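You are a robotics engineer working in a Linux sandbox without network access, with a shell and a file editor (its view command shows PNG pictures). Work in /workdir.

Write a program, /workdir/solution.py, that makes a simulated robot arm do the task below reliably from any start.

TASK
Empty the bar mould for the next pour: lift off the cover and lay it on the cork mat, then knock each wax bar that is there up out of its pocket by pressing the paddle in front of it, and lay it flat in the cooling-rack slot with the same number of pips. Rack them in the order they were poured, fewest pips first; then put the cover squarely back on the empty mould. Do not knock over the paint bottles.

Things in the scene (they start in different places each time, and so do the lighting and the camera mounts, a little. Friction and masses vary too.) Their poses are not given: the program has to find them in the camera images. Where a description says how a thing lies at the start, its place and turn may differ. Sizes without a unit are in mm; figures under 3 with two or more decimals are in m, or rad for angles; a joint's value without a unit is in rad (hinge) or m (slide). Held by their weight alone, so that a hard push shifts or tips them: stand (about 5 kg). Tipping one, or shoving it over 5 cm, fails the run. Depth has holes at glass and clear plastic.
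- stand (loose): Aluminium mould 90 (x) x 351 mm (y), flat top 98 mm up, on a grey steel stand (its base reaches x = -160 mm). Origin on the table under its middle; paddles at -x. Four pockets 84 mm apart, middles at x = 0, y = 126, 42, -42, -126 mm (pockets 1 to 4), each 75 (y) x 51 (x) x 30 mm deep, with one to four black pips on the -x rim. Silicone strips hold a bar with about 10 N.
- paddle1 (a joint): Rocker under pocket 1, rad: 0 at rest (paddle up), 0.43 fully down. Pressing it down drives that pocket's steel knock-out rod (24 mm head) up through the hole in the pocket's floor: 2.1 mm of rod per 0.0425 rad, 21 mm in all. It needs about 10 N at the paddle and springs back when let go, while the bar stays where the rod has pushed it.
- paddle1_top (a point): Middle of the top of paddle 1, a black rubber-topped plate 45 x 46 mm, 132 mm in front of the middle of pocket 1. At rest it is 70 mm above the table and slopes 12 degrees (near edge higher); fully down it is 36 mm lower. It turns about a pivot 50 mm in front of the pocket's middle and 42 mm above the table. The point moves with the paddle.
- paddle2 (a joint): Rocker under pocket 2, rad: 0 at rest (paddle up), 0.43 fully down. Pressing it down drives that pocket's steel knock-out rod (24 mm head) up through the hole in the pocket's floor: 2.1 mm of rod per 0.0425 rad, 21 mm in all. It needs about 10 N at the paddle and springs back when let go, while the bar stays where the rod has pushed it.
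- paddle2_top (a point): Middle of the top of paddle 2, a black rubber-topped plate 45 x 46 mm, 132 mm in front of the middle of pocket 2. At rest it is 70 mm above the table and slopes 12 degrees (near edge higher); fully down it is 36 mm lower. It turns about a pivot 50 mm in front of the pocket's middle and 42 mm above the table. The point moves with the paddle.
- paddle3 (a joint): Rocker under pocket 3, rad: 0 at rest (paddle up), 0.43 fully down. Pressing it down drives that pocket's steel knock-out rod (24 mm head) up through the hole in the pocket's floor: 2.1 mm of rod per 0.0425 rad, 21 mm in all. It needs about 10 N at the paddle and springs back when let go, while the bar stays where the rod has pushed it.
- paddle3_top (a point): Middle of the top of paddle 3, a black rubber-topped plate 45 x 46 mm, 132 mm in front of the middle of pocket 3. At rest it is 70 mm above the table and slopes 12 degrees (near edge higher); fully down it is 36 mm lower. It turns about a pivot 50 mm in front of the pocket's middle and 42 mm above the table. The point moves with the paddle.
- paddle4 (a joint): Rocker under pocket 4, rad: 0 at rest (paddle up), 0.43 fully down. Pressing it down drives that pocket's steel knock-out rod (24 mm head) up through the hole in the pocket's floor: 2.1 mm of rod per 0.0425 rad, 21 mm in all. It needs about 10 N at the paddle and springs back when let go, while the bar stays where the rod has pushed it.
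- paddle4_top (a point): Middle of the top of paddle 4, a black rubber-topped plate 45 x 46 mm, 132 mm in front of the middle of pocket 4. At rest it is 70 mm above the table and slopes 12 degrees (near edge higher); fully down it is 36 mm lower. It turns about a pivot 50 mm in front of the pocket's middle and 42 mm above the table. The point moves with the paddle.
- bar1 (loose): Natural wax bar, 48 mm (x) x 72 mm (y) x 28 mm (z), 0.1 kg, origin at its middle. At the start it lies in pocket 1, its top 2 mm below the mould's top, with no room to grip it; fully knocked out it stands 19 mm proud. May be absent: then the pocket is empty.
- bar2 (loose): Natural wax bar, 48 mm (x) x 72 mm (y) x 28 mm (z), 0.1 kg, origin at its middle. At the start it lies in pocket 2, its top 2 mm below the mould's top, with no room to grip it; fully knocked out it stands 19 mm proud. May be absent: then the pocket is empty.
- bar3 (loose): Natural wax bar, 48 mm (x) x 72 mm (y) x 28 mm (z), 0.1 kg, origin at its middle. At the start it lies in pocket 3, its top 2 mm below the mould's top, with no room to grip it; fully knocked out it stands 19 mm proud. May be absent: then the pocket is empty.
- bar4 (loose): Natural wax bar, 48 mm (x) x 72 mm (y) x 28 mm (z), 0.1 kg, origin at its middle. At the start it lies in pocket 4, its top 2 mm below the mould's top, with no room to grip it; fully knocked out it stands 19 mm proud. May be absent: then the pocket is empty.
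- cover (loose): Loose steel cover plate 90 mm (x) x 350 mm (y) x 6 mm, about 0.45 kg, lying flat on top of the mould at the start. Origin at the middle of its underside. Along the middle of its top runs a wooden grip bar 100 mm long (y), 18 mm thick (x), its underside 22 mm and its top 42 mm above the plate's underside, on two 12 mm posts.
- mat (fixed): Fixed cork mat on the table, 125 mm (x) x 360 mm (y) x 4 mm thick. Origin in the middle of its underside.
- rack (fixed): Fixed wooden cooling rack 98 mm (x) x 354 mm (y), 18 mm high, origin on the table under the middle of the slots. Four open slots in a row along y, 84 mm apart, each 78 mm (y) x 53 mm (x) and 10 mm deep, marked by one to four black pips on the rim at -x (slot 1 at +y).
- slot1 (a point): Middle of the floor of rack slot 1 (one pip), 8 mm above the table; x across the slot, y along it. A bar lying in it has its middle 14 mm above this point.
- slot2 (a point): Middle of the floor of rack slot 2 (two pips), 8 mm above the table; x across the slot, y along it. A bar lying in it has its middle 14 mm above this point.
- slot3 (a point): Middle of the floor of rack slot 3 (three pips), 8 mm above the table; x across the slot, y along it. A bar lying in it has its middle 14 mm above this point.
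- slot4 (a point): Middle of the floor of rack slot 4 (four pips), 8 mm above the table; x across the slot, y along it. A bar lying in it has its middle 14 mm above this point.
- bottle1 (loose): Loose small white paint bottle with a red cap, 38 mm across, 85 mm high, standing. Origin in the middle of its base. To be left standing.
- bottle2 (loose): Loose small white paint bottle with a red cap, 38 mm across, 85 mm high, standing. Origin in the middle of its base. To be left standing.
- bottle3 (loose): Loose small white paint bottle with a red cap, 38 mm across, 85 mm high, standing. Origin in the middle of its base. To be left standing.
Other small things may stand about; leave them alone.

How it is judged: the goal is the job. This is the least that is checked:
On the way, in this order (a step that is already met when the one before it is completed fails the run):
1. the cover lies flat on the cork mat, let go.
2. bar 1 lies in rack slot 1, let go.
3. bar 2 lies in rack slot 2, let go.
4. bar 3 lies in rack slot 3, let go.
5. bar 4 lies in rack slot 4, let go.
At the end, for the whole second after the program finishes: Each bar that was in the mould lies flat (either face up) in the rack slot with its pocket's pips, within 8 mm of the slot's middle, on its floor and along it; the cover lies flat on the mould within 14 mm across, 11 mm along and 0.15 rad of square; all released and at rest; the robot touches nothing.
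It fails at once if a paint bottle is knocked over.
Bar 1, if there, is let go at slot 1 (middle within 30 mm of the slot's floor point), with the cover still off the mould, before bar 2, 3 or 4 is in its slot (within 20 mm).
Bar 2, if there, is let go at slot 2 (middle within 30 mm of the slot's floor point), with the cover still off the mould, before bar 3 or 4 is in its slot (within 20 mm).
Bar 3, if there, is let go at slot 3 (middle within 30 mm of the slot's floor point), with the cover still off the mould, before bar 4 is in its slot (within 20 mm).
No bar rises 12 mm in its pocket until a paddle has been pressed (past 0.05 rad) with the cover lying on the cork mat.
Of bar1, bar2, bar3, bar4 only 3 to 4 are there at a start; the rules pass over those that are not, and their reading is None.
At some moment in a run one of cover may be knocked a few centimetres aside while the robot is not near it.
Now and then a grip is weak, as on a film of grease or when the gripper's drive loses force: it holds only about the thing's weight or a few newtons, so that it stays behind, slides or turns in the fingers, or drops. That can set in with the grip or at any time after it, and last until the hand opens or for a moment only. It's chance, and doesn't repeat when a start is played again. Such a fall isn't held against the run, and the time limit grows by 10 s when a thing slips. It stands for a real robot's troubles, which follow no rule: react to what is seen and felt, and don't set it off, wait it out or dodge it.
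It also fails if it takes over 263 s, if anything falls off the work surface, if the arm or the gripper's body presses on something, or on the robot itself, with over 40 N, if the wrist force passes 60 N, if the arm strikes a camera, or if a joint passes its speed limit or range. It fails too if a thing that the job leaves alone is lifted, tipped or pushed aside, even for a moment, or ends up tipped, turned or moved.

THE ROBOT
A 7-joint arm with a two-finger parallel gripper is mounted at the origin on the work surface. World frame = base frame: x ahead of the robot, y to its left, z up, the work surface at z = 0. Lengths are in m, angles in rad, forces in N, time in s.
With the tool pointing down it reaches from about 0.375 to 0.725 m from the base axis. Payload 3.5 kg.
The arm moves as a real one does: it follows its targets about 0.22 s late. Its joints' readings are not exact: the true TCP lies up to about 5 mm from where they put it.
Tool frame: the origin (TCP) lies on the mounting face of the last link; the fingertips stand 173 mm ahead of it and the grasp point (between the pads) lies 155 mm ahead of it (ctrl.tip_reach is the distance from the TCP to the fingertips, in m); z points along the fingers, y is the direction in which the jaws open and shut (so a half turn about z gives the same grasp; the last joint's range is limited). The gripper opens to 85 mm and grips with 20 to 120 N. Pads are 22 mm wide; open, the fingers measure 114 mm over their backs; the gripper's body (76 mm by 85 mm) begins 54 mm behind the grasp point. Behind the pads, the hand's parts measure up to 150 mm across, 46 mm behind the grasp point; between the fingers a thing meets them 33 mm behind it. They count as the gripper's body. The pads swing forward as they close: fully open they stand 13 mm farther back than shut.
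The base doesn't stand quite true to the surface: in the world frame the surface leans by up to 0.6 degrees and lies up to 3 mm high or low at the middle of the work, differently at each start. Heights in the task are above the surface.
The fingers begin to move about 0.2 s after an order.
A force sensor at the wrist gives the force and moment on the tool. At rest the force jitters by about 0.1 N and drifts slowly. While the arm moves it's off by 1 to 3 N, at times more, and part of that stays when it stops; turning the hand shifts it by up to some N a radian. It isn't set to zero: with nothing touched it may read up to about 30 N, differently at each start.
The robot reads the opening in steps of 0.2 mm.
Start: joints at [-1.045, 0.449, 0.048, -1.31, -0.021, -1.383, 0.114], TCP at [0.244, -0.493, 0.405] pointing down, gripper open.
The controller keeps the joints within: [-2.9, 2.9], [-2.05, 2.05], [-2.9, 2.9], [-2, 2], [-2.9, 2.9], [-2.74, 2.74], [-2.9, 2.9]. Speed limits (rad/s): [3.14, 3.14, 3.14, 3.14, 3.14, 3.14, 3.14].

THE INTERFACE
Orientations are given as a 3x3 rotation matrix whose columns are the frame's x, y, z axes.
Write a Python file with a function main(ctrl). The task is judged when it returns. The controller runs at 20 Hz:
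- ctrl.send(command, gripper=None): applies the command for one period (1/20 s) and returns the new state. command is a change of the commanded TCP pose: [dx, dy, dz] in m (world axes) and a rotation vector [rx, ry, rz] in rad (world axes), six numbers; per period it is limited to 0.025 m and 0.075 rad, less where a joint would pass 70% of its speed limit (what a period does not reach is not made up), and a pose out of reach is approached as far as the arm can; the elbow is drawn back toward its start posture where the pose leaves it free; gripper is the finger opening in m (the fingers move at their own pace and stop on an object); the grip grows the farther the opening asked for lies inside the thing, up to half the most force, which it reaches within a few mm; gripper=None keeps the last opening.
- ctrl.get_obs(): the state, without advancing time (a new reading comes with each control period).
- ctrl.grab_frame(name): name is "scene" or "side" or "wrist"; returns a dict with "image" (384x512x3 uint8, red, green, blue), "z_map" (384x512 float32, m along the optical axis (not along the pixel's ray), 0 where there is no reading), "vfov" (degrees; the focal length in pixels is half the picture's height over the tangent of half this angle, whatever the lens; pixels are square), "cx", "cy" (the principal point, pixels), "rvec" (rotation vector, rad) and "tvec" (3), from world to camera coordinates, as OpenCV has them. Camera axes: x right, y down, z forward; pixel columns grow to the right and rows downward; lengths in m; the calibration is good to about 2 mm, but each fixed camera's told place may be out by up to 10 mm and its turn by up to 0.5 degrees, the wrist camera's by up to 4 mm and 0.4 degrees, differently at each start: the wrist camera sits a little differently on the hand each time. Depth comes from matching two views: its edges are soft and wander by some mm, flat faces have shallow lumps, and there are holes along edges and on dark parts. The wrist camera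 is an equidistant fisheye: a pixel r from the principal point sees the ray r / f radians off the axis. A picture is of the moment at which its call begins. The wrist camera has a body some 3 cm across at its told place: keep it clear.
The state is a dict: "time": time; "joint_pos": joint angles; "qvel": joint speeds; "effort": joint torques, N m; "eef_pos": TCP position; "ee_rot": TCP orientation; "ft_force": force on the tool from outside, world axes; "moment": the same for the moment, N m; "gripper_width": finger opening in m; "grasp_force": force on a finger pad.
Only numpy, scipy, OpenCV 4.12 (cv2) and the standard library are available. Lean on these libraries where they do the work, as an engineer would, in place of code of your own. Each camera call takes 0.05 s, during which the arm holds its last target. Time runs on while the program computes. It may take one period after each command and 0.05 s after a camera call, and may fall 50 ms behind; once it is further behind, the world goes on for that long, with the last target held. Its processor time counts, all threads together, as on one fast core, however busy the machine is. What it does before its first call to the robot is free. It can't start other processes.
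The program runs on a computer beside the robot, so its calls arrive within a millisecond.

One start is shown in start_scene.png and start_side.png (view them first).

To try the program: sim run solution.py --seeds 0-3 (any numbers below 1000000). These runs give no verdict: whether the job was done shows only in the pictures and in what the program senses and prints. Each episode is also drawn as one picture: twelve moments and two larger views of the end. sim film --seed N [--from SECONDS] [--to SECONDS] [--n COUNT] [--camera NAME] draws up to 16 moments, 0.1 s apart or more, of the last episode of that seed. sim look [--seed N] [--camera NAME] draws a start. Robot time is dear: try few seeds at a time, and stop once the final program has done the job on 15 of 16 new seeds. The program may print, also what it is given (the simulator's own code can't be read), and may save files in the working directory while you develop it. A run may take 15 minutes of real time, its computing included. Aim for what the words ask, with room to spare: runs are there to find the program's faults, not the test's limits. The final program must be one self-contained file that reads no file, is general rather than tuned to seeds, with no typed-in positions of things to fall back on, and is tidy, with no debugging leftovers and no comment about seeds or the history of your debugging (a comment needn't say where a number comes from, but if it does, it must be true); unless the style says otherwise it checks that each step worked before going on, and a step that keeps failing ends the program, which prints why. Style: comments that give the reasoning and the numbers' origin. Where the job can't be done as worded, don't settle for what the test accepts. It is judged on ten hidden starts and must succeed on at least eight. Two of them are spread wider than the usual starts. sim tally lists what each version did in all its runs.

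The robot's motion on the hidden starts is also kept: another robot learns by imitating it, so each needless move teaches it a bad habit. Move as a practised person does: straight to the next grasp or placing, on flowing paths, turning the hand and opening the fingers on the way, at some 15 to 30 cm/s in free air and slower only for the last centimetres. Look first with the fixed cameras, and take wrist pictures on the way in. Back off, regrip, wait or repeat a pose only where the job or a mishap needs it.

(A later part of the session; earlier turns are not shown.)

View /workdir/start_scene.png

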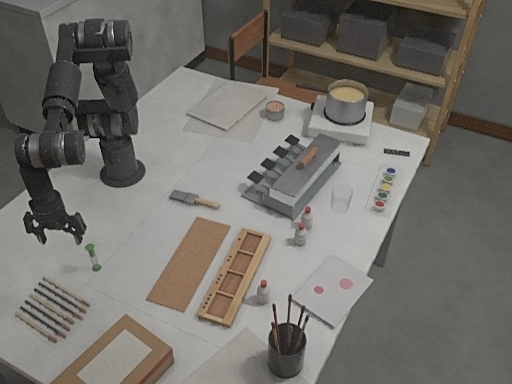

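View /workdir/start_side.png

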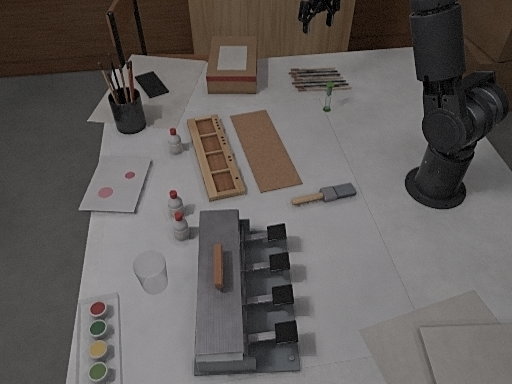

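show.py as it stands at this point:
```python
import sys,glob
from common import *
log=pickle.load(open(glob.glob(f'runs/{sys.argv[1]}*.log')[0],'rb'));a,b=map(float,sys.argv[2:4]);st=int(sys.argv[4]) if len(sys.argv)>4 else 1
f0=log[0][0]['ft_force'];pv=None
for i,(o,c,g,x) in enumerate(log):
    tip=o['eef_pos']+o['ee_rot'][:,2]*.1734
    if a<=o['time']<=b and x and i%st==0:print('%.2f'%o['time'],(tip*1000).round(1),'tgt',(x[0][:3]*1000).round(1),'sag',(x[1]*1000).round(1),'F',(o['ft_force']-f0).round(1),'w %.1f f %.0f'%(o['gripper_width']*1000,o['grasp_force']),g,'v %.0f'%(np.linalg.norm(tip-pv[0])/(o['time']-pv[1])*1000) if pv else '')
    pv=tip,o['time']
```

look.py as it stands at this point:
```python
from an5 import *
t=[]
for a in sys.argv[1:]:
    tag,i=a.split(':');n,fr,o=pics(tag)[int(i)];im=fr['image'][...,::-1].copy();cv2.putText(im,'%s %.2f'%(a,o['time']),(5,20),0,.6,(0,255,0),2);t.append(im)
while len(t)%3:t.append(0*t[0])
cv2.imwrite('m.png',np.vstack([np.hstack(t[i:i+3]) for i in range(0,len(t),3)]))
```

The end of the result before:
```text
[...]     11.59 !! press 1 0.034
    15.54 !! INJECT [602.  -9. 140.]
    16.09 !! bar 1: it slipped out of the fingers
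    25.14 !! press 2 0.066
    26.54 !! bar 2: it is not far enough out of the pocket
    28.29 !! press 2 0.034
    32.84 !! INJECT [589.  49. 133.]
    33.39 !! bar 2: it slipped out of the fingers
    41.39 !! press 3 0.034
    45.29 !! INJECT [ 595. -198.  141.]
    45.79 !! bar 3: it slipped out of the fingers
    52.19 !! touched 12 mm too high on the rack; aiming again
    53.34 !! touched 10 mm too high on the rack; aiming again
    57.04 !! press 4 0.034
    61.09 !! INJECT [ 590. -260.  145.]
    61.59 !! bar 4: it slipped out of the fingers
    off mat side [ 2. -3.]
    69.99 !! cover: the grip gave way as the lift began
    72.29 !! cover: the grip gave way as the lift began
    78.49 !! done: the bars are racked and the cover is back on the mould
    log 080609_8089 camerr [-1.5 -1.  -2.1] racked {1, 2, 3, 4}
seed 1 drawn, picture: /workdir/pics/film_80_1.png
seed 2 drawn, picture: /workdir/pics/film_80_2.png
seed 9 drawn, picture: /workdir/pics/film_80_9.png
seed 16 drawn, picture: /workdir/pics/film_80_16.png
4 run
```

```bash
cd /workdir; awk '$1>44' runs/080537*.txt | cut -c1-120; python3 show.py 080537 46.8 48.6 2 | cut -c1-150; awk '$1>45 && $1<56' runs/080609*.txt | cut -c1-120;  python3 show.py 080609 51.2 54.8 3 | sed 's/sag.*F/F/'; python3 look.py 080537:-4 080537:-2 080537:-1
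```

View /workdir/m.png

```text
44.05 !! INJECT [631. -94. 138.]
44.30   see_load pic50 load None [-0.2  0.8 13.6 18.  -1.9 -0.2] hand [620. -26. 135.]
44.40   measure pic50 rack False [588.  273.2  19.6  17.4   5.1  -2.7] hand [620. -26. 135.]
44.65 !! bar 4: it slipped out of the fingers
44.65 > find_again [4]
44.65 > search []
45.40 > pick ['bar']
47.35   see_bar pic52 bar True [ 619.7  -31.9  129.3 3036.1  398.8 -594.5] hand [610. -24. 175.]
47.75   see_bar pic53 bar True [ 619.8  -32.7  128.7 3029.4  389.8 -600.7] hand [615. -39. 147.]
48.15 !! bar 4: the hand met something
48.15 > find_again [4]
48.15 > search []
49.60 !! stopped: bar 4 has fallen where the fingers cannot get at it
46.80 [608.9  21.3 180.5] tgt [610.6   4.1 179.5] sag [0. 0. 0. 0. 0. 0.] F [-0.1  0.2 -0.8] w 85.1 f 0 0.085 v 70
46.90 [609.2  14.3 179.5] tgt [611.1  -2.9 178.6] sag [0. 0. 0. 0. 0. 0.] F [-0.8  0.2  0. ] w 85.1 f 0 0.085 v 71
47.00 [609.6   7.1 178.4] tgt [611.6  -9.8 177.8] sag [0. 0. 0. 0. 0. 0.] F [-1.7 -0.4 -0.8] w 85.1 f 0 0.085 v 73
47.10 [610.4  -0.5 178.5] tgt [612.1 -16.8 177. ] sag [0. 0. 0. 0. 0. 0.] F [-0.3 -0.9  1.3] w 85.1 f 0 0.085 v 79
47.20 [609.6  -9.4 176.7] tgt [612.6 -23.8 176.1] sag [0. 0. 0. 0. 0. 0.] F [-0.1  0.6 -0.3] w 85.1 f 0 0.085 v 98
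47.30 [610.2 -19.  175.5] tgt [613.1 -30.3 174.2] sag [0. 0. 0. 0. 0. 0.] F [-0.4 -0.4  0.8] w 85.1 f 0 0.085 v 97
47.45 [611.3 -30.8 172.8] tgt [613.6 -37.  160.7] sag [0. 0. 0. 0. 0. 0.] F [-0.1 -0.9  0. ] w 85.1 f 0 0.085 v 70
47.55 [612.4 -35.5 168.6] tgt [615.  -37.2 146.9] sag [0. 0. 0. 0. 0. 0.] F [ 0.2 -1.5  1.1] w 85.1 f 0 0.085 v 73
47.65 [613.5 -39.3 159. ] tgt [617.8 -34.5 134.1] sag [0. 0. 0. 0. 0. 0.] F [-1.4 -0.4  1. ] w 85.1 f 0 0.085 v 110
47.75 [614.6 -38.8 147.5] tgt [622.1 -28.6 124.5] sag [0. 0. 0. 0. 0. 0.] F [-0.2  0.2 -0.1] w 85.1 f 0 0.085 v 119
47.90 [620.  -33.5 132.4] tgt [627.  -22.1 114.3] sag [0. 0. 0. 0. 0. 0.] F [-0.8 -0.1  0.2] w 85.1 f 0 0.085 v 107
48.00 [624.2 -27.4 123.8] tgt [628.4 -20.5 111.3] sag [0. 0. 0. 0. 0. 0.] F [ 0.  -0.2  0.3] w 85.1 f 0 0.085 v 113
48.10 [627.3 -21.8 117.5] tgt [628.6 -20.4 110.9] sag [0. 0. 0. 0. 0. 0.] F [-6.  -5.3  9.1] w 85.1 f 5 0.085 v 80
48.20 [629.1 -22.3 116.3] tgt [628.2 -22.4 117.5] sag [0. 0. 0. 0. 0. 0.] F [-16.2  -6.2  29.4] w 85.1 f 14 0.085 v 18
48.30 [630.2 -22.1 116.6] tgt [628.2 -22.4 117.5] sag [0. 0. 0. 0. 0. 0.] F [-12.7  -3.4  21.5] w 85.1 f 10 0.085 v 6
48.40 [630.8 -21.9 117.5] tgt [628.2 -22.4 117.5] sag [0. 0. 0. 0. 0. 0.] F [-3.9 -0.1 10.5] w 84.4 f 5 0.085 v 53
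48.50 [630.5 -21.4 117.2] tgt [628.2 -22.4 117.5] sag [0. 0. 0. 0. 0. 0.] F [-2.2 -1.2 12.6] w 85.1 f 6 0.085 v 3
48.60 [630.6 -21.4 117.2] tgt [628.2 -22.4 117.5] sag [0. 0. 0. 0. 0. 0.] F [-2.1 -1.3 12.6] w 85.1 f 6 0.085 v 1
45.24   see_load pic49 load None [-0.2  1.1 17.7 16.6  2.5 -3.7] hand [ 595. -198.  141.]
45.29 !! INJECT [ 595. -198.  141.]
45.34   measure pic49 rack False [574.6 273.4  22.6 114.1  -0.9   4.2] hand [ 595. -198.  141.]
45.79 !! bar 3: it slipped out of the fingers
45.79 > find_again [3]
45.79 > search []
46.44 > pick ['bar']
47.09   see_bar pic51 bar True [ 609.9 -126.4  128.7 3085.8 -650.4 -505.9] hand [609. -69. 185.]
47.49   see_bar pic52 bar True [ 610.4 -127.5  128.4 3066.5 -663.7 -492.7] hand [ 618. -110.  162.]
49.49 > put ['rack']
50.04   see_load pic53 load None [    4.1   -26.2    16.  -3100.2  -496.7   -61.4] hand [606. -37. 167.]
50.14   measure pic53 rack True [576.7 274.4  23.3 110.   -3.5  -5.8] hand [606. -37. 167.]
50.54   see_load pic54 load None [    5.4   -25.3    15.2 -3114.9  -510.5   -52.4] hand [594.  98. 160.]
50.64   measure pic54 rack True [576.1 275.3  23.4 106.4  -1.9  -2.1] hand [594.  98. 160.]
50.99   see_load pic55 load None [    5.4   -25.2    15.2 -3107.3  -507.7   -58.4] hand [585. 200. 121.]
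51.09   measure pic55 rack True [575.1 273.8  23.3 116.1   1.4   2.9] hand [585. 200. 121.]
51.49   see_load pic56 load None [    5.4   -25.4    15.2 -3107.6  -514.2   -55.6] hand [578. 260.  72.]
51.59   measure pic56 rack True [573.7 273.7  22.8 118.4   0.2   6.4] hand [578. 260.  72.]
52.19 !! touched 12 mm too high on the rack; aiming again
52.19   see_load pic57 load None [    5.5   -25.4    15.2 -3104.9  -513.8   -58.2] hand [579. 256.  36.]
52.29   measure pic57 rack True [572.9 273.4  22.7 123.6  -0.5   6.6] hand [579. 256.  36.]
53.34 !! touched 10 mm too high on the rack; aiming again
53.34   see_load pic58 load None [    5.6   -25.6    15.2 -3108.1  -508.9   -56.9] hand [580. 257.  34.]
53.44   measure pic58 rack True [573.1 273.5  22.7 122.4  -0.5   7. ] hand [580. 257.  34.]
54.34 > release []
54.79   see_bar pic59 bar True [  578.9   232.8    40.2 -3016.3     6.3    -7.4] hand [578. 258.  37.]
54.79 > go_to_paddle [4]
51.24 [581.5 244.7  98.2] tgt [580.9 257.6  71.9] F [-0.8  1.6 -1.5] w 51.0 f 63 0.038 v 195
51.39 [578.7 258.   81.2] tgt [580.5 256.8  60. ] F [-0.6  0.9 -1.1] w 51.0 f 63 0.038 v 119
51.59 [579.  260.   64.4] tgt [580.5 256.8  47.1] F [ 0.1  0.8 -1.4] w 51.0 f 63 0.038 v 78
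51.74 [581.  255.8  54. ] tgt [579.9 256.8  40.9] F [ 0.3  0.4 -0.7] w 51.0 f 63 0.038 v 77
51.89 [582.1 251.5  45.4] tgt [579.2 256.8  37. ] F [ 0. -1. -1.] w 51.0 f 63 0.038 v 55
52.04 [580.7 253.8  39.9] tgt [579.2 256.8  33.2] F [-0.6  0.4 -0.8] w 51.0 f 63 0.038 v 40
52.19 [579.3 256.3  35.6] tgt [579.2 256.8  29.5] F [ 1.5 -0.5  3.7] w 51.0 f 66 0.038 v 30
52.39 [580.3 257.   33.7] tgt [579.2 256.3  37.5] F [ 3.8 -0.5  3.3] w 51.0 f 67 0.038 v 2
52.54 [579.7 256.8  34.7] tgt [578.8 256.5  38.9] F [ 7.2  1.2 -3.2] w 50.9 f 69 0.038 v 12
52.69 [578.3 256.3  36.2] tgt [578.5 256.6  39.4] F [1.4 1.9 0.6] w 50.9 f 66 0.038 v 19
52.84 [576.7 255.9  37.2] tgt [578.5 256.6  38.2] F [-0.1  0.2 -0.6] w 50.9 f 66 0.038 v 15
52.99 [578.3 257.   39.4] tgt [578.5 256.6  35. ] F [-0.5  0.4 -1.3] w 50.9 f 66 0.038 v 19
53.14 [579.3 256.9  38.3] tgt [578.5 256.6  31.3] F [-0.6  0.6 -1.2] w 50.9 f 66 0.038 v 19
53.29 [579.8 256.5  34.9] tgt [578.5 256.6  27.5] F [0.5 0.6 1.6] w 50.9 f 67 0.038 v 20
53.49 [580.7 257.2  32.7] tgt [580.2 256.6  35.4] F [-2.9 -3.3 14.5] w 50.9 f 74 0.038 v 6
53.64 [580.6 256.7  33.4] tgt [579.3 256.7  36.9] F [ 2.6  2.  -1.9] w 50.9 f 67 0.038 v 8
53.79 [579.3 256.3  35.7] tgt [578.4 256.8  38. ] F [ 3.6  0.8 -2.3] w 50.9 f 68 0.038 v 19
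53.94 [577.4 255.8  37. ] tgt [578.4 256.8  37.3] F [-0.4  0.2 -1.2] w 50.9 f 66 0.038 v 10
54.09 [578.  257.1  37.9] tgt [578.4 256.8  34.8] F [ 0.   0.1 -0.9] w 50.9 f 66 0.038 v 13
54.24 [577.9 258.8  37.2] tgt [578.4 256.8  31.1] F [-0.4 -0.3 -1.1] w 50.9 f 66 0.038 v 16
54.39 [578.1 259.2  35.3] tgt [578.1 259.   36.5] F [-12.1  -3.2  23.4] w 50.9 f 79 0.06 v 8
54.54 [578.1 259.2  35.5] tgt [578.1 259.   36.5] F [-7.8 -3.4 13.1] w 50.9 f 73 0.06 v 4
54.69 [579.1 258.3  36.2] tgt [576.3 258.9  39.8] F [0.7 0.6 1. ] w 59.9 f 1 0.06 v 12
```

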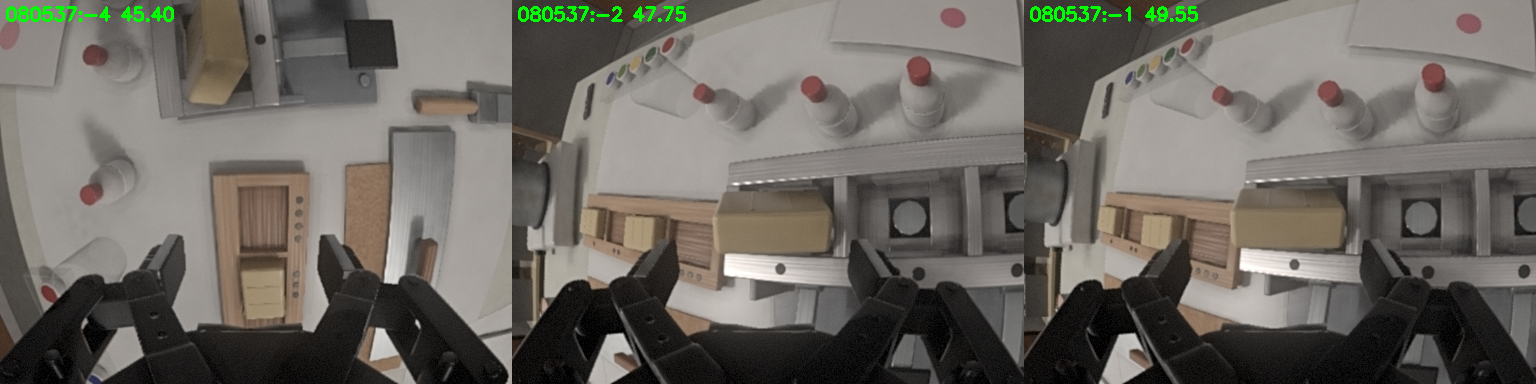

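```bash
cd /workdir && wc -l solution.py && sed -n 1,520p solution.py
```

```bash
cd /workdir && sed -n 520,900p solution.py
```

```bash
cd /workdir && sed -n 900,1400p solution.py; sim tally
```

```text
1333 solution.py
"""Empty the bar mould: cover to the mat, bars knocked up and racked in order, cover back on.

The fixed cameras place everything to a centimetre or two. Wrist pictures taken on the way in
refine that to about a millimetre, by fitting known outlines to the depth, which does not depend
on the lighting. Whatever is carried is also measured in the hand, so the load and its target are
seen by the same camera and that camera's mounting error cancels.

Poses are 4x4 matrices. A thing's frame sits in the middle of its top face (the plate's top, for
the cover). The hand's frame sits at the shut fingertips, x across the jaws, z up the wrist, so a
grasp is simply the thing's frame lowered by the depth of the grip.
"""
from collections import deque, namedtuple
from itertools import product

import cv2
import numpy as np
from scipy.optimize import least_squares
from scipy.spatial import ConvexHull
from scipy.spatial.transform import Rotation

cv2.setNumThreads(1)

# ---- Sizes from the task description (m) ----
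MOULD, MOULD_TOP = (0.090, 0.351), 0.098
RACK, RACK_TOP = (0.098, 0.354), 0.018
MAT, MAT_TOP = (0.125, 0.360), 0.004
COVER = (0.090, 0.350, 0.006)
HANDLE, HANDLE_TOP = (0.018, 0.100), 0.036      # the grip bar; its top above the plate's top
BAR, BAR_PROUD = (0.048, 0.072, 0.028), 0.019
POCKET = (0.051, 0.075)
SLOT = (0.053, 0.078, 0.010)
PITCH = 0.084
ROW = {1: 0.126, 2: 0.042, 3: -0.042, 4: -0.126}    # y of pocket and slot, by pips
PADDLE_X, PADDLE_UP = -0.132, 0.070
PADDLE_DOWN = 0.034

# ---- Measured in wrist pictures (m) ----
PIP_X, PIP_PITCH = -0.038, 0.015
# Seen aslant, a held bar's depth outline lies this much too near the camera, relative to the
# rack's (checked against the bar's grooves and the rack's pips in the colour picture).
SLANT_BIAS = 0.0015

# ---- Choices ----
FREE_SPEED, NEAR_SPEED, TURN_SPEED = 0.27, 0.12, 1.0
# The arm is stiff (about 11 N/mm measured) and late, so contact has to be made slowly.
ENTRY_SPEED, FEEL_SPEED = 0.025, 0.008
CLEARANCE = 0.020           # over obstacles; covers the rounding of the path's corners
BAR_GRIP = 0.014            # leaves the fingertips 5 mm over the mould and 4 mm over the rack
HANDLE_GRIP = 0.027         # the whole 20 mm grip bar on the pads, the tips 9 mm over the plate
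SQUEEZE = 0.010             # asked inside the thing: full grip, and the jaws close up if it escapes
TRIES = 6
DT = 0.05


class Failure(Exception):
    """The job cannot go on."""


class Mishap(Exception):
    """A step went wrong in a way that looking again may put right."""


# ---------------------------------------------------------------- geometry

def pose(x=0.0, y=0.0, z=0.0, yaw=0.0, pitch=0.0, roll=0.0):
    matrix = np.eye(4)
    matrix[:3, :3] = Rotation.from_euler("ZYX", [yaw, pitch, roll]).as_matrix()
    matrix[:3, 3] = x, y, z
    return matrix


def coords(matrix):
    """The six numbers that pose() takes."""
    return np.r_[matrix[:3, 3], Rotation.from_matrix(matrix[:3, :3]).as_euler("ZYX")]


def pose_from_axes(origin, y_axis, z_axis):
    x_axis = np.cross(y_axis, z_axis)
    x_axis /= np.linalg.norm(x_axis)
    matrix = np.eye(4)
    matrix[:3] = np.c_[x_axis, np.cross(z_axis, x_axis), z_axis, origin]
    return matrix


def to_local(points, frame):
    return (points - frame[:3, 3]) @ frame[:3, :3]


def to_world(points, frame):
    return points @ frame[:3, :3].T + frame[:3, 3]


def relative(frame, other):
    return np.linalg.inv(frame) @ other


def turned_like(frame, reference):
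    """Bars and cover look the same after a half turn: take the turn nearer to the reference."""
    return frame if frame[:3, 0] @ reference[:3, 0] >= 0 else frame @ pose(yaw=np.pi)


def tilt(frame):
    return np.arccos(np.clip(frame[2, 2], -1, 1))


def close(frame, other, distance):
    change = relative(frame, other)
    angle = Rotation.from_matrix(change[:3, :3]).magnitude()
    return np.linalg.norm(change[:3, 3]) < distance and angle < 0.12


def box(points, size):
    """Signed distance to a centred rectangle, negative inside."""
    return np.maximum(abs(points[..., 0]) - size[0] / 2, abs(points[..., 1]) - size[1] / 2)


def cells(points, size):
    """Signed distance to the row of four pockets or slots."""
    middle = (np.clip(np.floor(points[:, 1] / PITCH), -2, 1) + 0.5) * PITCH
    return np.maximum(abs(points[:, 0]) - size[0] / 2, abs(points[:, 1] - middle) - size[1] / 2)


def sheet(size, step, z=0.0):
    """A grid of points over a centred rectangle, edges included."""
    x, y = (np.linspace(-s / 2, s / 2, int(np.ceil(s / step)) + 1) for s in size[:2])
    return np.stack(np.meshgrid(x, y, [z]), -1).reshape(-1, 3)


def fit_plane(points, plane, tolerances):
    """Refine z = a x + b y + c on an ever narrower band of points; None if they are too few."""
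    design = np.c_[points[:, :2], np.ones(len(points))]
    plane = np.asarray(plane, float)
    for tolerance in tolerances:
        error = points[:, 2] - design @ plane
        band = abs(error) < tolerance
        if band.sum() < 40:
            return None
        # The slight ridge keeps the old slope where only a narrow strip is in view.
        normal = design[band].T @ design[band] + np.diag([1e-5, 1e-5, 0]) * band.sum()
        plane = plane + np.linalg.solve(normal, design[band].T @ error[band])
    return plane


def plane_height(plane, points):
    return points[..., 0] * plane[0] + points[..., 1] * plane[1] + plane[2]


# ---------------------------------------------------------------- pictures

class View:
    """One picture as world points with colours, at every `stride`-th pixel."""

    _rays = {}

    def __init__(self, frame, name, stride=2, shift=(0.0, 0.0, 0.0), hand=None):
        self.hand = hand        # for wrist pictures: the hand's pose at that moment
        self.fisheye = name == "wrist"
        self.stride = stride
        rows, columns = frame["z_map"].shape
        self.focal = rows / 2 / np.tan(np.radians(frame["vfov"]) / 2)
        self.centre = np.array([frame["cx"], frame["cy"]])
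        self.turn = cv2.Rodrigues(np.asarray(frame["rvec"], float))[0]
        self.eye = -self.turn.T @ frame["tvec"] + shift
        if name not in self._rays:
            xy = (np.dstack(np.meshgrid(range(columns), range(rows))) - self.centre) / self.focal
            if self.fisheye:
                angle = np.linalg.norm(xy, axis=2, keepdims=True) + 1e-9
                xy *= np.tan(angle) / angle
            self._rays[name] = np.dstack([xy, np.ones((rows, columns))])
        depth = frame["z_map"][::stride, ::stride]
        self.valid = depth > 0
        self.grid = self._rays[name][::stride, ::stride] * depth[..., None] @ self.turn + self.eye
        self.points = self.grid[self.valid]
        red, green, blue = cv2.split(frame["image"][::stride, ::stride].astype(np.float32))
        self.brightness = (red + green + blue) / 3
        # Wax, wood and cork have a warmth of 0.1 (in glare) to 0.3; metal and table stay near 0.
        self.warmth = (red - blue) / (red + blue + 10)
        # Yellowness is about 0.63 for wax, 0.38 for the grip bar and near 0 for the bottles' caps.
        self.yellowness = (green - blue) / np.maximum(red - blue, 1)

    def sample(self, layer, points):
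        """A per-pixel layer's values where the world points appear; NaN outside the picture."""
        ray = (points - self.eye) @ self.turn.T
        if self.fisheye:
            off_axis = np.hypot(ray[..., 0], ray[..., 1]) + 1e-9
            scale = np.arctan2(off_axis, ray[..., 2]) / off_axis
        else:
            scale = 1 / ray[..., 2]
        pixels = (self.centre + self.focal * scale[..., None] * ray[..., :2]) / self.stride
        pixels = pixels.astype(np.float32).reshape(len(points), -1, 2)
        values = cv2.remap(layer.astype(np.float32), pixels, None, cv2.INTER_NEAREST,
                           borderValue=np.nan)
        return values.reshape(points.shape[:-1])

    def table(self):
        """The work surface as this picture has it: the plane of the low, uncoloured points."""
        points = self.grid[self.valid & (self.warmth < 0.09)][::5]
        points = points[(abs(points[:, 2]) < 0.035) & (box(points - [0.5, 0, 0], (0.7, 1.1)) < 0)]
        bands = (0.008, 0.004, 0.002, 0.002) if self.fisheye else (0.012, 0.008, 0.005)
        plane = fit_plane(points, [0, 0, np.median(points[:, 2])], bands) if len(points) else None
        if plane is None:
            raise Failure("a camera cannot see the work surface")
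        return plane

    def heights(self, table):
        return np.where(self.valid, self.grid[..., 2] - plane_height(table, self.grid), np.nan)

    def blobs(self, mask, least):
        """The points of each connected patch of the mask, largest first."""
        count, labels, stats, _ = cv2.connectedComponentsWithStats(
            (mask & self.valid).astype(np.uint8), connectivity=4)
        areas = stats[:, cv2.CC_STAT_AREA]
        order = sorted(range(1, count), key=lambda i: -areas[i])
        return [self.grid[labels == i] for i in order if areas[i] >= least]


class Survey:
    """What the two fixed cameras show at the start: rough places, and what else stands about."""

    STEP = 0.005
    X, Y = np.meshgrid(np.arange(0.2, 0.9, STEP), np.arange(-0.65, 0.65, STEP), indexing="ij")

    def __init__(self, views):
        self.eyes = {name: view.eye for name, view in views.items()}
        self.tables = {name: view.table() for name, view in views.items()}
        heights = {name: view.heights(self.tables[name]) for name, view in views.items()}

        # Evidence maps from above: +1 for, -1 against, 0 where the camera cannot tell.
        slab, tinted, relief = {}, {}, {}
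        for name, view in views.items():
            seen = view.sample(heights[name], self._level(name, MOULD_TOP + COVER[2]))
            slab[name] = np.where(seen < 0.16, np.where(seen > 0.09, 1, -1), 0).astype(np.float32)
            low = self._level(name, (MAT_TOP + RACK_TOP) / 2)
            relief[name] = view.sample(heights[name], low)
            warmth = view.sample(view.warmth, low)
            warmth -= np.median(warmth[abs(relief[name]) < 0.006])
            tinted[name] = np.where(relief[name] < 0.035, np.clip((warmth - 0.09) / 0.04, -1, 1), 0)

        self.mould_in = self._find(slab, MOULD, "mould")
        # Mat and rack are alike in colour and size: find both, then the rack is the higher one.
        either = np.mean([MAT, RACK], axis=0)
        pair = []
        for _ in range(2):
            places = self._find(tinted, either, "mat and the rack")
            rises = []
            for name, place in places.items():
                edge = box(to_local(np.dstack([self.X, self.Y, 0 * self.X]), pose(*place)), either)
                inside = (edge < 0) & (tinted[name] > 0)
                rises.extend(relief[name][inside])
                tinted[name][edge < 0.005] = -1
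            pair.append((np.mean(rises), places))
        self.mat_in, self.rack_in = (places for _, places in sorted(pair, key=lambda item: item[0]))
        self.mould, self.mat, self.rack = (np.mean(list(places.values()), axis=0)
                                           for places in (self.mould_in, self.mat_in, self.rack_in))

        # Bottles and the like: all that stands 3 to 20 cm high, off the mould's stand.
        clutter = []
        for name, view in views.items():
            points = np.dstack([view.grid[..., :2], heights[name]])[::2, ::2].reshape(-1, 3)
            points = points[(points[:, 2] > 0.03) & (points[:, 2] < 0.2)]
            points = points[box(points - [0.55, 0, 0], (0.6, 1.2)) < 0]
            stand = pose(*self.mould_in[name]) @ pose(x=-0.058)
            clutter.append(points[box(to_local(points, stand), (0.21, MOULD[1])) > 0.02])
        self.clutter = np.unique(np.round(np.vstack(clutter), 2), axis=0)

    def _level(self, name, height):
        flat = np.dstack([self.X, self.Y])
        return np.dstack([flat, plane_height(self.tables[name], flat) + height])

    def _match(self, evidence, size, yaws, near=None):
        """Best place (x, y, 0, yaw) and score of a filled rectangle in an empty 2 cm border."""
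        span = np.arange(-43, 44) * self.STEP
        patch = np.dstack([*np.meshgrid(span, span, indexing="ij"), np.zeros((87, 87))])
        best = (-np.inf, None)
        for yaw in yaws:
            edge = box(to_local(patch, pose(yaw=yaw)), size)
            inner = np.clip(0.5 - edge / self.STEP, 0, 1)
            border = np.clip(0.5 - (edge - 0.02) / self.STEP, 0, 1) - inner
            kernel = (inner / inner.sum() - border / border.sum()) / 2
            score = cv2.filter2D(evidence.astype(np.float32), -1, kernel.astype(np.float32),
                                 borderType=cv2.BORDER_CONSTANT)
            if near is not None:
                score[np.hypot(self.X - near[0], self.Y - near[1]) > 0.04] = -1
            i = np.argmax(score)
            if score.flat[i] > best[0]:
                best = score.flat[i], np.array([self.X.flat[i], self.Y.flat[i], 0, yaw])
        return best

    def _find(self, evidence, size, what):
        """Search both cameras' evidence together, then settle the place in each camera."""
        score, rough = self._match(sum(evidence.values()) / 2, size, np.arange(-0.8, 0.81, 0.1))
        if score < 0.35:
            raise Failure(f"the fixed cameras cannot find the {what}")
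        yaws = rough[3] + np.arange(-0.06, 0.061, 0.02)
        return {name: self._match(layer, size, yaws, rough)[1] for name, layer in evidence.items()}

    def filled_pockets(self, views):
        """Pockets in which a camera sees wax, or into which neither can see."""
        filled = []
        for number, y in ROW.items():
            waxy = []
            for name, view in views.items():
                table = self.tables[name]
                spots = to_world(sheet((0.024, 0.040), 0.004) + [0, y, 0], pose(*self.mould_in[name]))
                spots[:, 2] = plane_height(table, spots) + MOULD_TOP
                clear = view.sample(view.heights(table), spots) < MOULD_TOP + 0.02
                if clear.mean() > 0.5:
                    waxy.append(np.median(view.sample(view.warmth, spots)[clear]) > 0.08)
            if not waxy or any(waxy):
                filled.append(number)
        return filled

    def cover_offset(self, name, view):
        """Where the grip bar is from the mat's middle (x, y); None if this camera cannot tell."""
        table, mat = self.tables[name], pose(*self.mat_in[name])
        spots = to_world(sheet((0.24, 0.32), 0.004), mat)
        spots[:, 2] = plane_height(table, spots) + MAT_TOP + COVER[2] + HANDLE_TOP
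        height = view.sample(view.heights(table), spots)
        hit = np.column_stack([view.sample(view.grid[..., i], spots) for i in range(3)])
        wood = (view.sample(view.warmth, spots) > 0.08) & (height > 0.025) & (height < 0.07)
        wood &= box(to_local(hit, pose(*self.rack_in[name])), RACK) > 0.015
        if wood.sum() < 40:
            return None
        return np.median(spots[wood, :2], axis=0) - mat[:2, 3]


# A model for refine(): the top face's size, the outline (a signed distance) at each level above
# that face, and the outline of the part of the face that is flat.
Shape = namedtuple("Shape", "size outlines flat")


def block_shape(size):
    return Shape(size, {0.0: lambda p: box(p, size)}, lambda p: box(p, size))


def rack_outline(points):
    return np.maximum(box(points, RACK), -cells(points, SLOT))


RACK_SHAPE = Shape(RACK, {0.0: rack_outline}, rack_outline)
MOULD_SHAPE = Shape(MOULD, {0.0: lambda p: box(p, MOULD)},
                    lambda p: np.maximum(box(p, MOULD), -cells(p, POCKET)))
COVER_SHAPE = Shape(COVER, {0.0: lambda p: box(p, COVER), HANDLE_TOP: lambda p: box(p, HANDLE)},
                    lambda p: box(p, COVER))


def slice_at(points, eye, level):
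    """Sort rays by what they meet at a level: returns xy, and -1 on a face or +1 past it.

    Rays stopped above the level say nothing and get 0. The 3 mm band is half the smallest step
    that has to be told apart, the 6 mm cover plate.
    """
    rise = points[:, 2] - level
    crossing = (eye[2] - level) / np.maximum(eye[2] - points[:, 2], 1e-3)
    xy = np.where((rise < -0.003)[:, None],
                  eye[:2] + (points[:, :2] - eye[:2]) * crossing[:, None], points[:, :2])
    return xy, np.where(rise < -0.003, 1.0, np.where(rise < 0.003, -1.0, 0.0))


def refine(view, frame, shape, rough=False):
    """Fit a shape to a wrist picture, from a guess good to 6 mm (rough: 20 mm). None if it fails."""
    xy, _ = slice_at(to_local(view.points, frame), to_local(view.eye, frame), 0.0)
    near = np.flatnonzero(box(xy, shape.size) < (0.045 if rough else 0.02))
    world = view.points[near[::len(near) // 9000 + 1]]

    def rays(level):
        return slice_at(to_local(world, frame), to_local(view.eye, frame), level)

    for stage, blur in enumerate((0.008, 0.003, 0.0012) if rough else (0.003, 0.0012)):
        # Height and slope from the top face. Its first height is a high percentile, as slot
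        # floors and neighbouring faces lie a little lower.
        points = to_local(world, frame)
        face = points[(shape.flat(points) < -0.003) & (abs(points[:, 2]) < 0.010)]
        if len(face) < 100:
            return None
        start = np.percentile(face[:, 2], 75) if stage == 0 else 0.0
        plane = fit_plane(face, [0, 0, start], (0.004, 0.0025, 0.0015))
        if plane is None:
            return None
        frame = frame @ pose(z=plane[2], pitch=-np.arctan(plane[0]), roll=np.arctan(plane[1]))

        if rough and stage == 1:
            # Thin features across the length, such as the rack's dividers, need a search along it.
            xy, side = (values[::2] for values in rays(0.0))
            slide = max(np.arange(-0.021, 0.022, 0.003), key=lambda dy: np.mean(
                side * np.tanh(shape.outlines[0.0](xy - [0, dy]) / blur)) - 0.3 * abs(dy))
            frame = frame @ pose(y=slide)

        # Place and turn from the rays that pass near an edge.
        edges = []
        for level, outline in shape.outlines.items():
            xy, side = rays(level)
            used = np.flatnonzero((side != 0) & (abs(outline(xy)) < 4 * blur))
            used = used[::len(used) // 1200 + 1]
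            edges.append((outline, xy[used], side[used]))
        sides = np.concatenate([side for _, _, side in edges])
        if min((sides > 0).sum(), (sides < 0).sum()) < 25:
            return None

        def residuals(x):
            # x: shift (mm), turn (0.01 rad), and the shrinkage (mm) that soft depth edges cause.
            # The last terms hold on to the guess wherever no edge is in view.
            cos, sin = np.cos(x[2] / 100), np.sin(x[2] / 100)
            turn = np.array([[cos, -sin], [sin, cos]])
            distance = np.concatenate([f((p - x[:2] / 1000) @ turn) for f, p, _ in edges])
            return np.r_[np.tanh((distance + x[3] / 1000) / blur) - sides,
                         x * [0.0008 / blur, 0.0008 / blur, 0.0008 / blur, 1.0]]

        fit = least_squares(residuals, np.zeros(4), method="lm", ftol=1e-3, max_nfev=60)
        frame = frame @ pose(x=fit.x[0] / 1000, y=fit.x[1] / 1000, yaw=fit.x[2] / 100)

    # Accept only if the edges agree, and each level is in view with hardly a ray passing through.
    for level, outline in {**shape.outlines, 0.0: shape.flat}.items():
        xy, side = rays(level)
        inner = side[(outline(xy) < -0.004) & (side != 0)]
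        if len(inner) < (15 if level else 100) or np.mean(inner > 0) > (0.3 if level else 0.08):
            return None
    return frame if np.mean(abs(fit.fun[:-4]) < 1) > 0.8 else None


def find_cover(view, table, near, radius):
    """The cover, level or not, by its wooden grip bar."""
    wood = (view.warmth > 0.07) & (view.yellowness > 0.15) & (view.yellowness < 0.5)
    close = np.linalg.norm(view.grid[..., :2] - near[:2], axis=2) < radius
    for blob in view.blobs(wood & close & (view.heights(table) > 0.024), 40)[:3]:
        # The colour bleeds onto the plate: keep the points nearer the camera than that.
        along = np.linalg.svd(blob - blob.mean(axis=0), full_matrices=False)[2][0]
        up = np.array([0, 0, 1.0]) - along * along[2]
        up /= np.linalg.norm(up)
        top = blob[blob @ up > np.percentile(blob @ up, 80) - 0.006]
        along = np.linalg.svd(top - top.mean(axis=0), full_matrices=False)[2][0]
        up = np.array([0, 0, 1.0]) - along * along[2]
        ridge = pose_from_axes(top.mean(axis=0), along, up / np.linalg.norm(up))
        around = view.points[np.linalg.norm(view.points - ridge[:3, 3], axis=1) < 0.1][::4]

        def support(frame):
            points = to_local(around, frame)
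            return np.sum((abs(points[:, 2]) < 0.004) & (box(points, COVER) < 0))

        # The bar is too narrow to show its roll; the plate under it does.
        guess = max((ridge @ pose(pitch=roll) @ pose(z=-HANDLE_TOP)
                     for roll in np.arange(-0.9, 0.91, 0.1)), key=support)
        cover = refine(view, guess, COVER_SHAPE, rough=True)
        if cover is not None:
            return cover
    return None


def find_bar(view, mask):
    """A bar lying any way up among the masked pixels: its top face's frame and its size."""
    rng = np.random.default_rng(0)
    for blob in view.blobs(mask & (view.warmth > 0.07) & (view.yellowness > 0.48), 60)[:4]:
        # The upward face with the most points on it, by sampling triples.
        some = blob[::len(blob) // 600 + 1]
        a, b, c = some[rng.integers(len(some), size=(3, 200))]
        normals = np.cross(b - a, c - a)
        normals /= np.copysign(np.linalg.norm(normals, axis=1) + 1e-12, normals[:, 2])[:, None]
        votes = (abs(some @ normals.T - np.sum(a * normals, axis=1)) < 0.0015).sum(axis=0)
        best = np.argmax(votes * (normals[:, 2] > 0.68))
        face = pose_from_axes(a[best], [0, 1, 0], normals[best])
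        points = to_local(blob, face)
        flat = (points[abs(points[:, 2]) < 0.002, :2] * 1000).astype(np.float32)
        if len(flat) < 30:
            continue
        (x, y), extent, angle = cv2.minAreaRect(flat)
        if min(extent) < 15:
            continue        # the fringe of a masked bar
        yaw = np.radians(angle) + (np.pi / 2 if extent[0] > extent[1] else 0)
        guess = face @ pose(x / 1000, y / 1000, yaw=yaw)
        narrow, wide, thin = BAR
        for size in sorted([BAR, (thin, wide, narrow), (thin, narrow, wide)],
                           key=lambda s: np.linalg.norm(np.sort(extent) / 1000 - s[:2])):
            frame = refine(view, guess, block_shape(size))
            if frame is not None:
                return frame, size
    return None, None


def pips_face_robot(view, rack):
    """Whether the rack's pips run as described, not half a turn round; None if they do not show."""
    pips = np.array([[PIP_X, y + (i - (number - 1) / 2) * PIP_PITCH, 0]
                     for number, y in ROW.items() for i in range(number)])
    darkness = []
    for frame in (rack, rack @ pose(yaw=np.pi)):
        on, beside = (to_world(pips + [0, dy, 0], frame) for dy in (0, PIP_PITCH / 2))
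        visible = abs(view.sample(view.grid[..., 2], beside) - beside[:, 2]) < 0.005
        ratio = view.sample(view.brightness, on) / (view.sample(view.brightness, beside) + 1)
        darkness.append(np.sum(visible & (ratio < 0.7)))
    return None if abs(darkness[0] - darkness[1]) < 3 else darkness[0] > darkness[1]


# ---------------------------------------------------------------- motion

class Arm:
    """Runs a lead point along waypoints and commands its moving average, which rounds the corners.

    Waypoints may be replaced or shifted at any moment without a jerk.
    """

    # Tool axes in the hand's frame.
    TOOL = np.array([[0.0, -1, 0], [-1, 0, 0], [0, 0, -1]])
    SMOOTHING = 6
    # Share of a step command carried out after each period: a 0.1 s delay, then two lags of
    # 0.10 s and 0.04 s, as fitted to logged moves.
    _t = np.maximum(np.arange(17) * DT - 0.1, 0)
    _done = 1 - (0.10 * np.exp(-_t / 0.10) - 0.04 * np.exp(-_t / 0.04)) / 0.06
    RESPONSE = np.diff(_done) / _done[-1]

    def __init__(self, ctrl):
        self.ctrl = ctrl
        self.obs = ctrl.get_obs()
        self.lead = self.unwound(self.hand)
        self.trail = deque([self.lead] * self.SMOOTHING, self.SMOOTHING)
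        self.targets = np.tile(self.lead, (len(self.RESPONSE), 1))     # the controller's, newest first
        self.forces = deque([self.obs["ft_force"]] * 9, 9)
        self.path = []              # (coords, speed) still to be visited
        self.feeling = False        # contact is expected
        self.touching = False       # contact is made, so the arm's misses are not its own
        self.opening = None
        self.held_width = None
```

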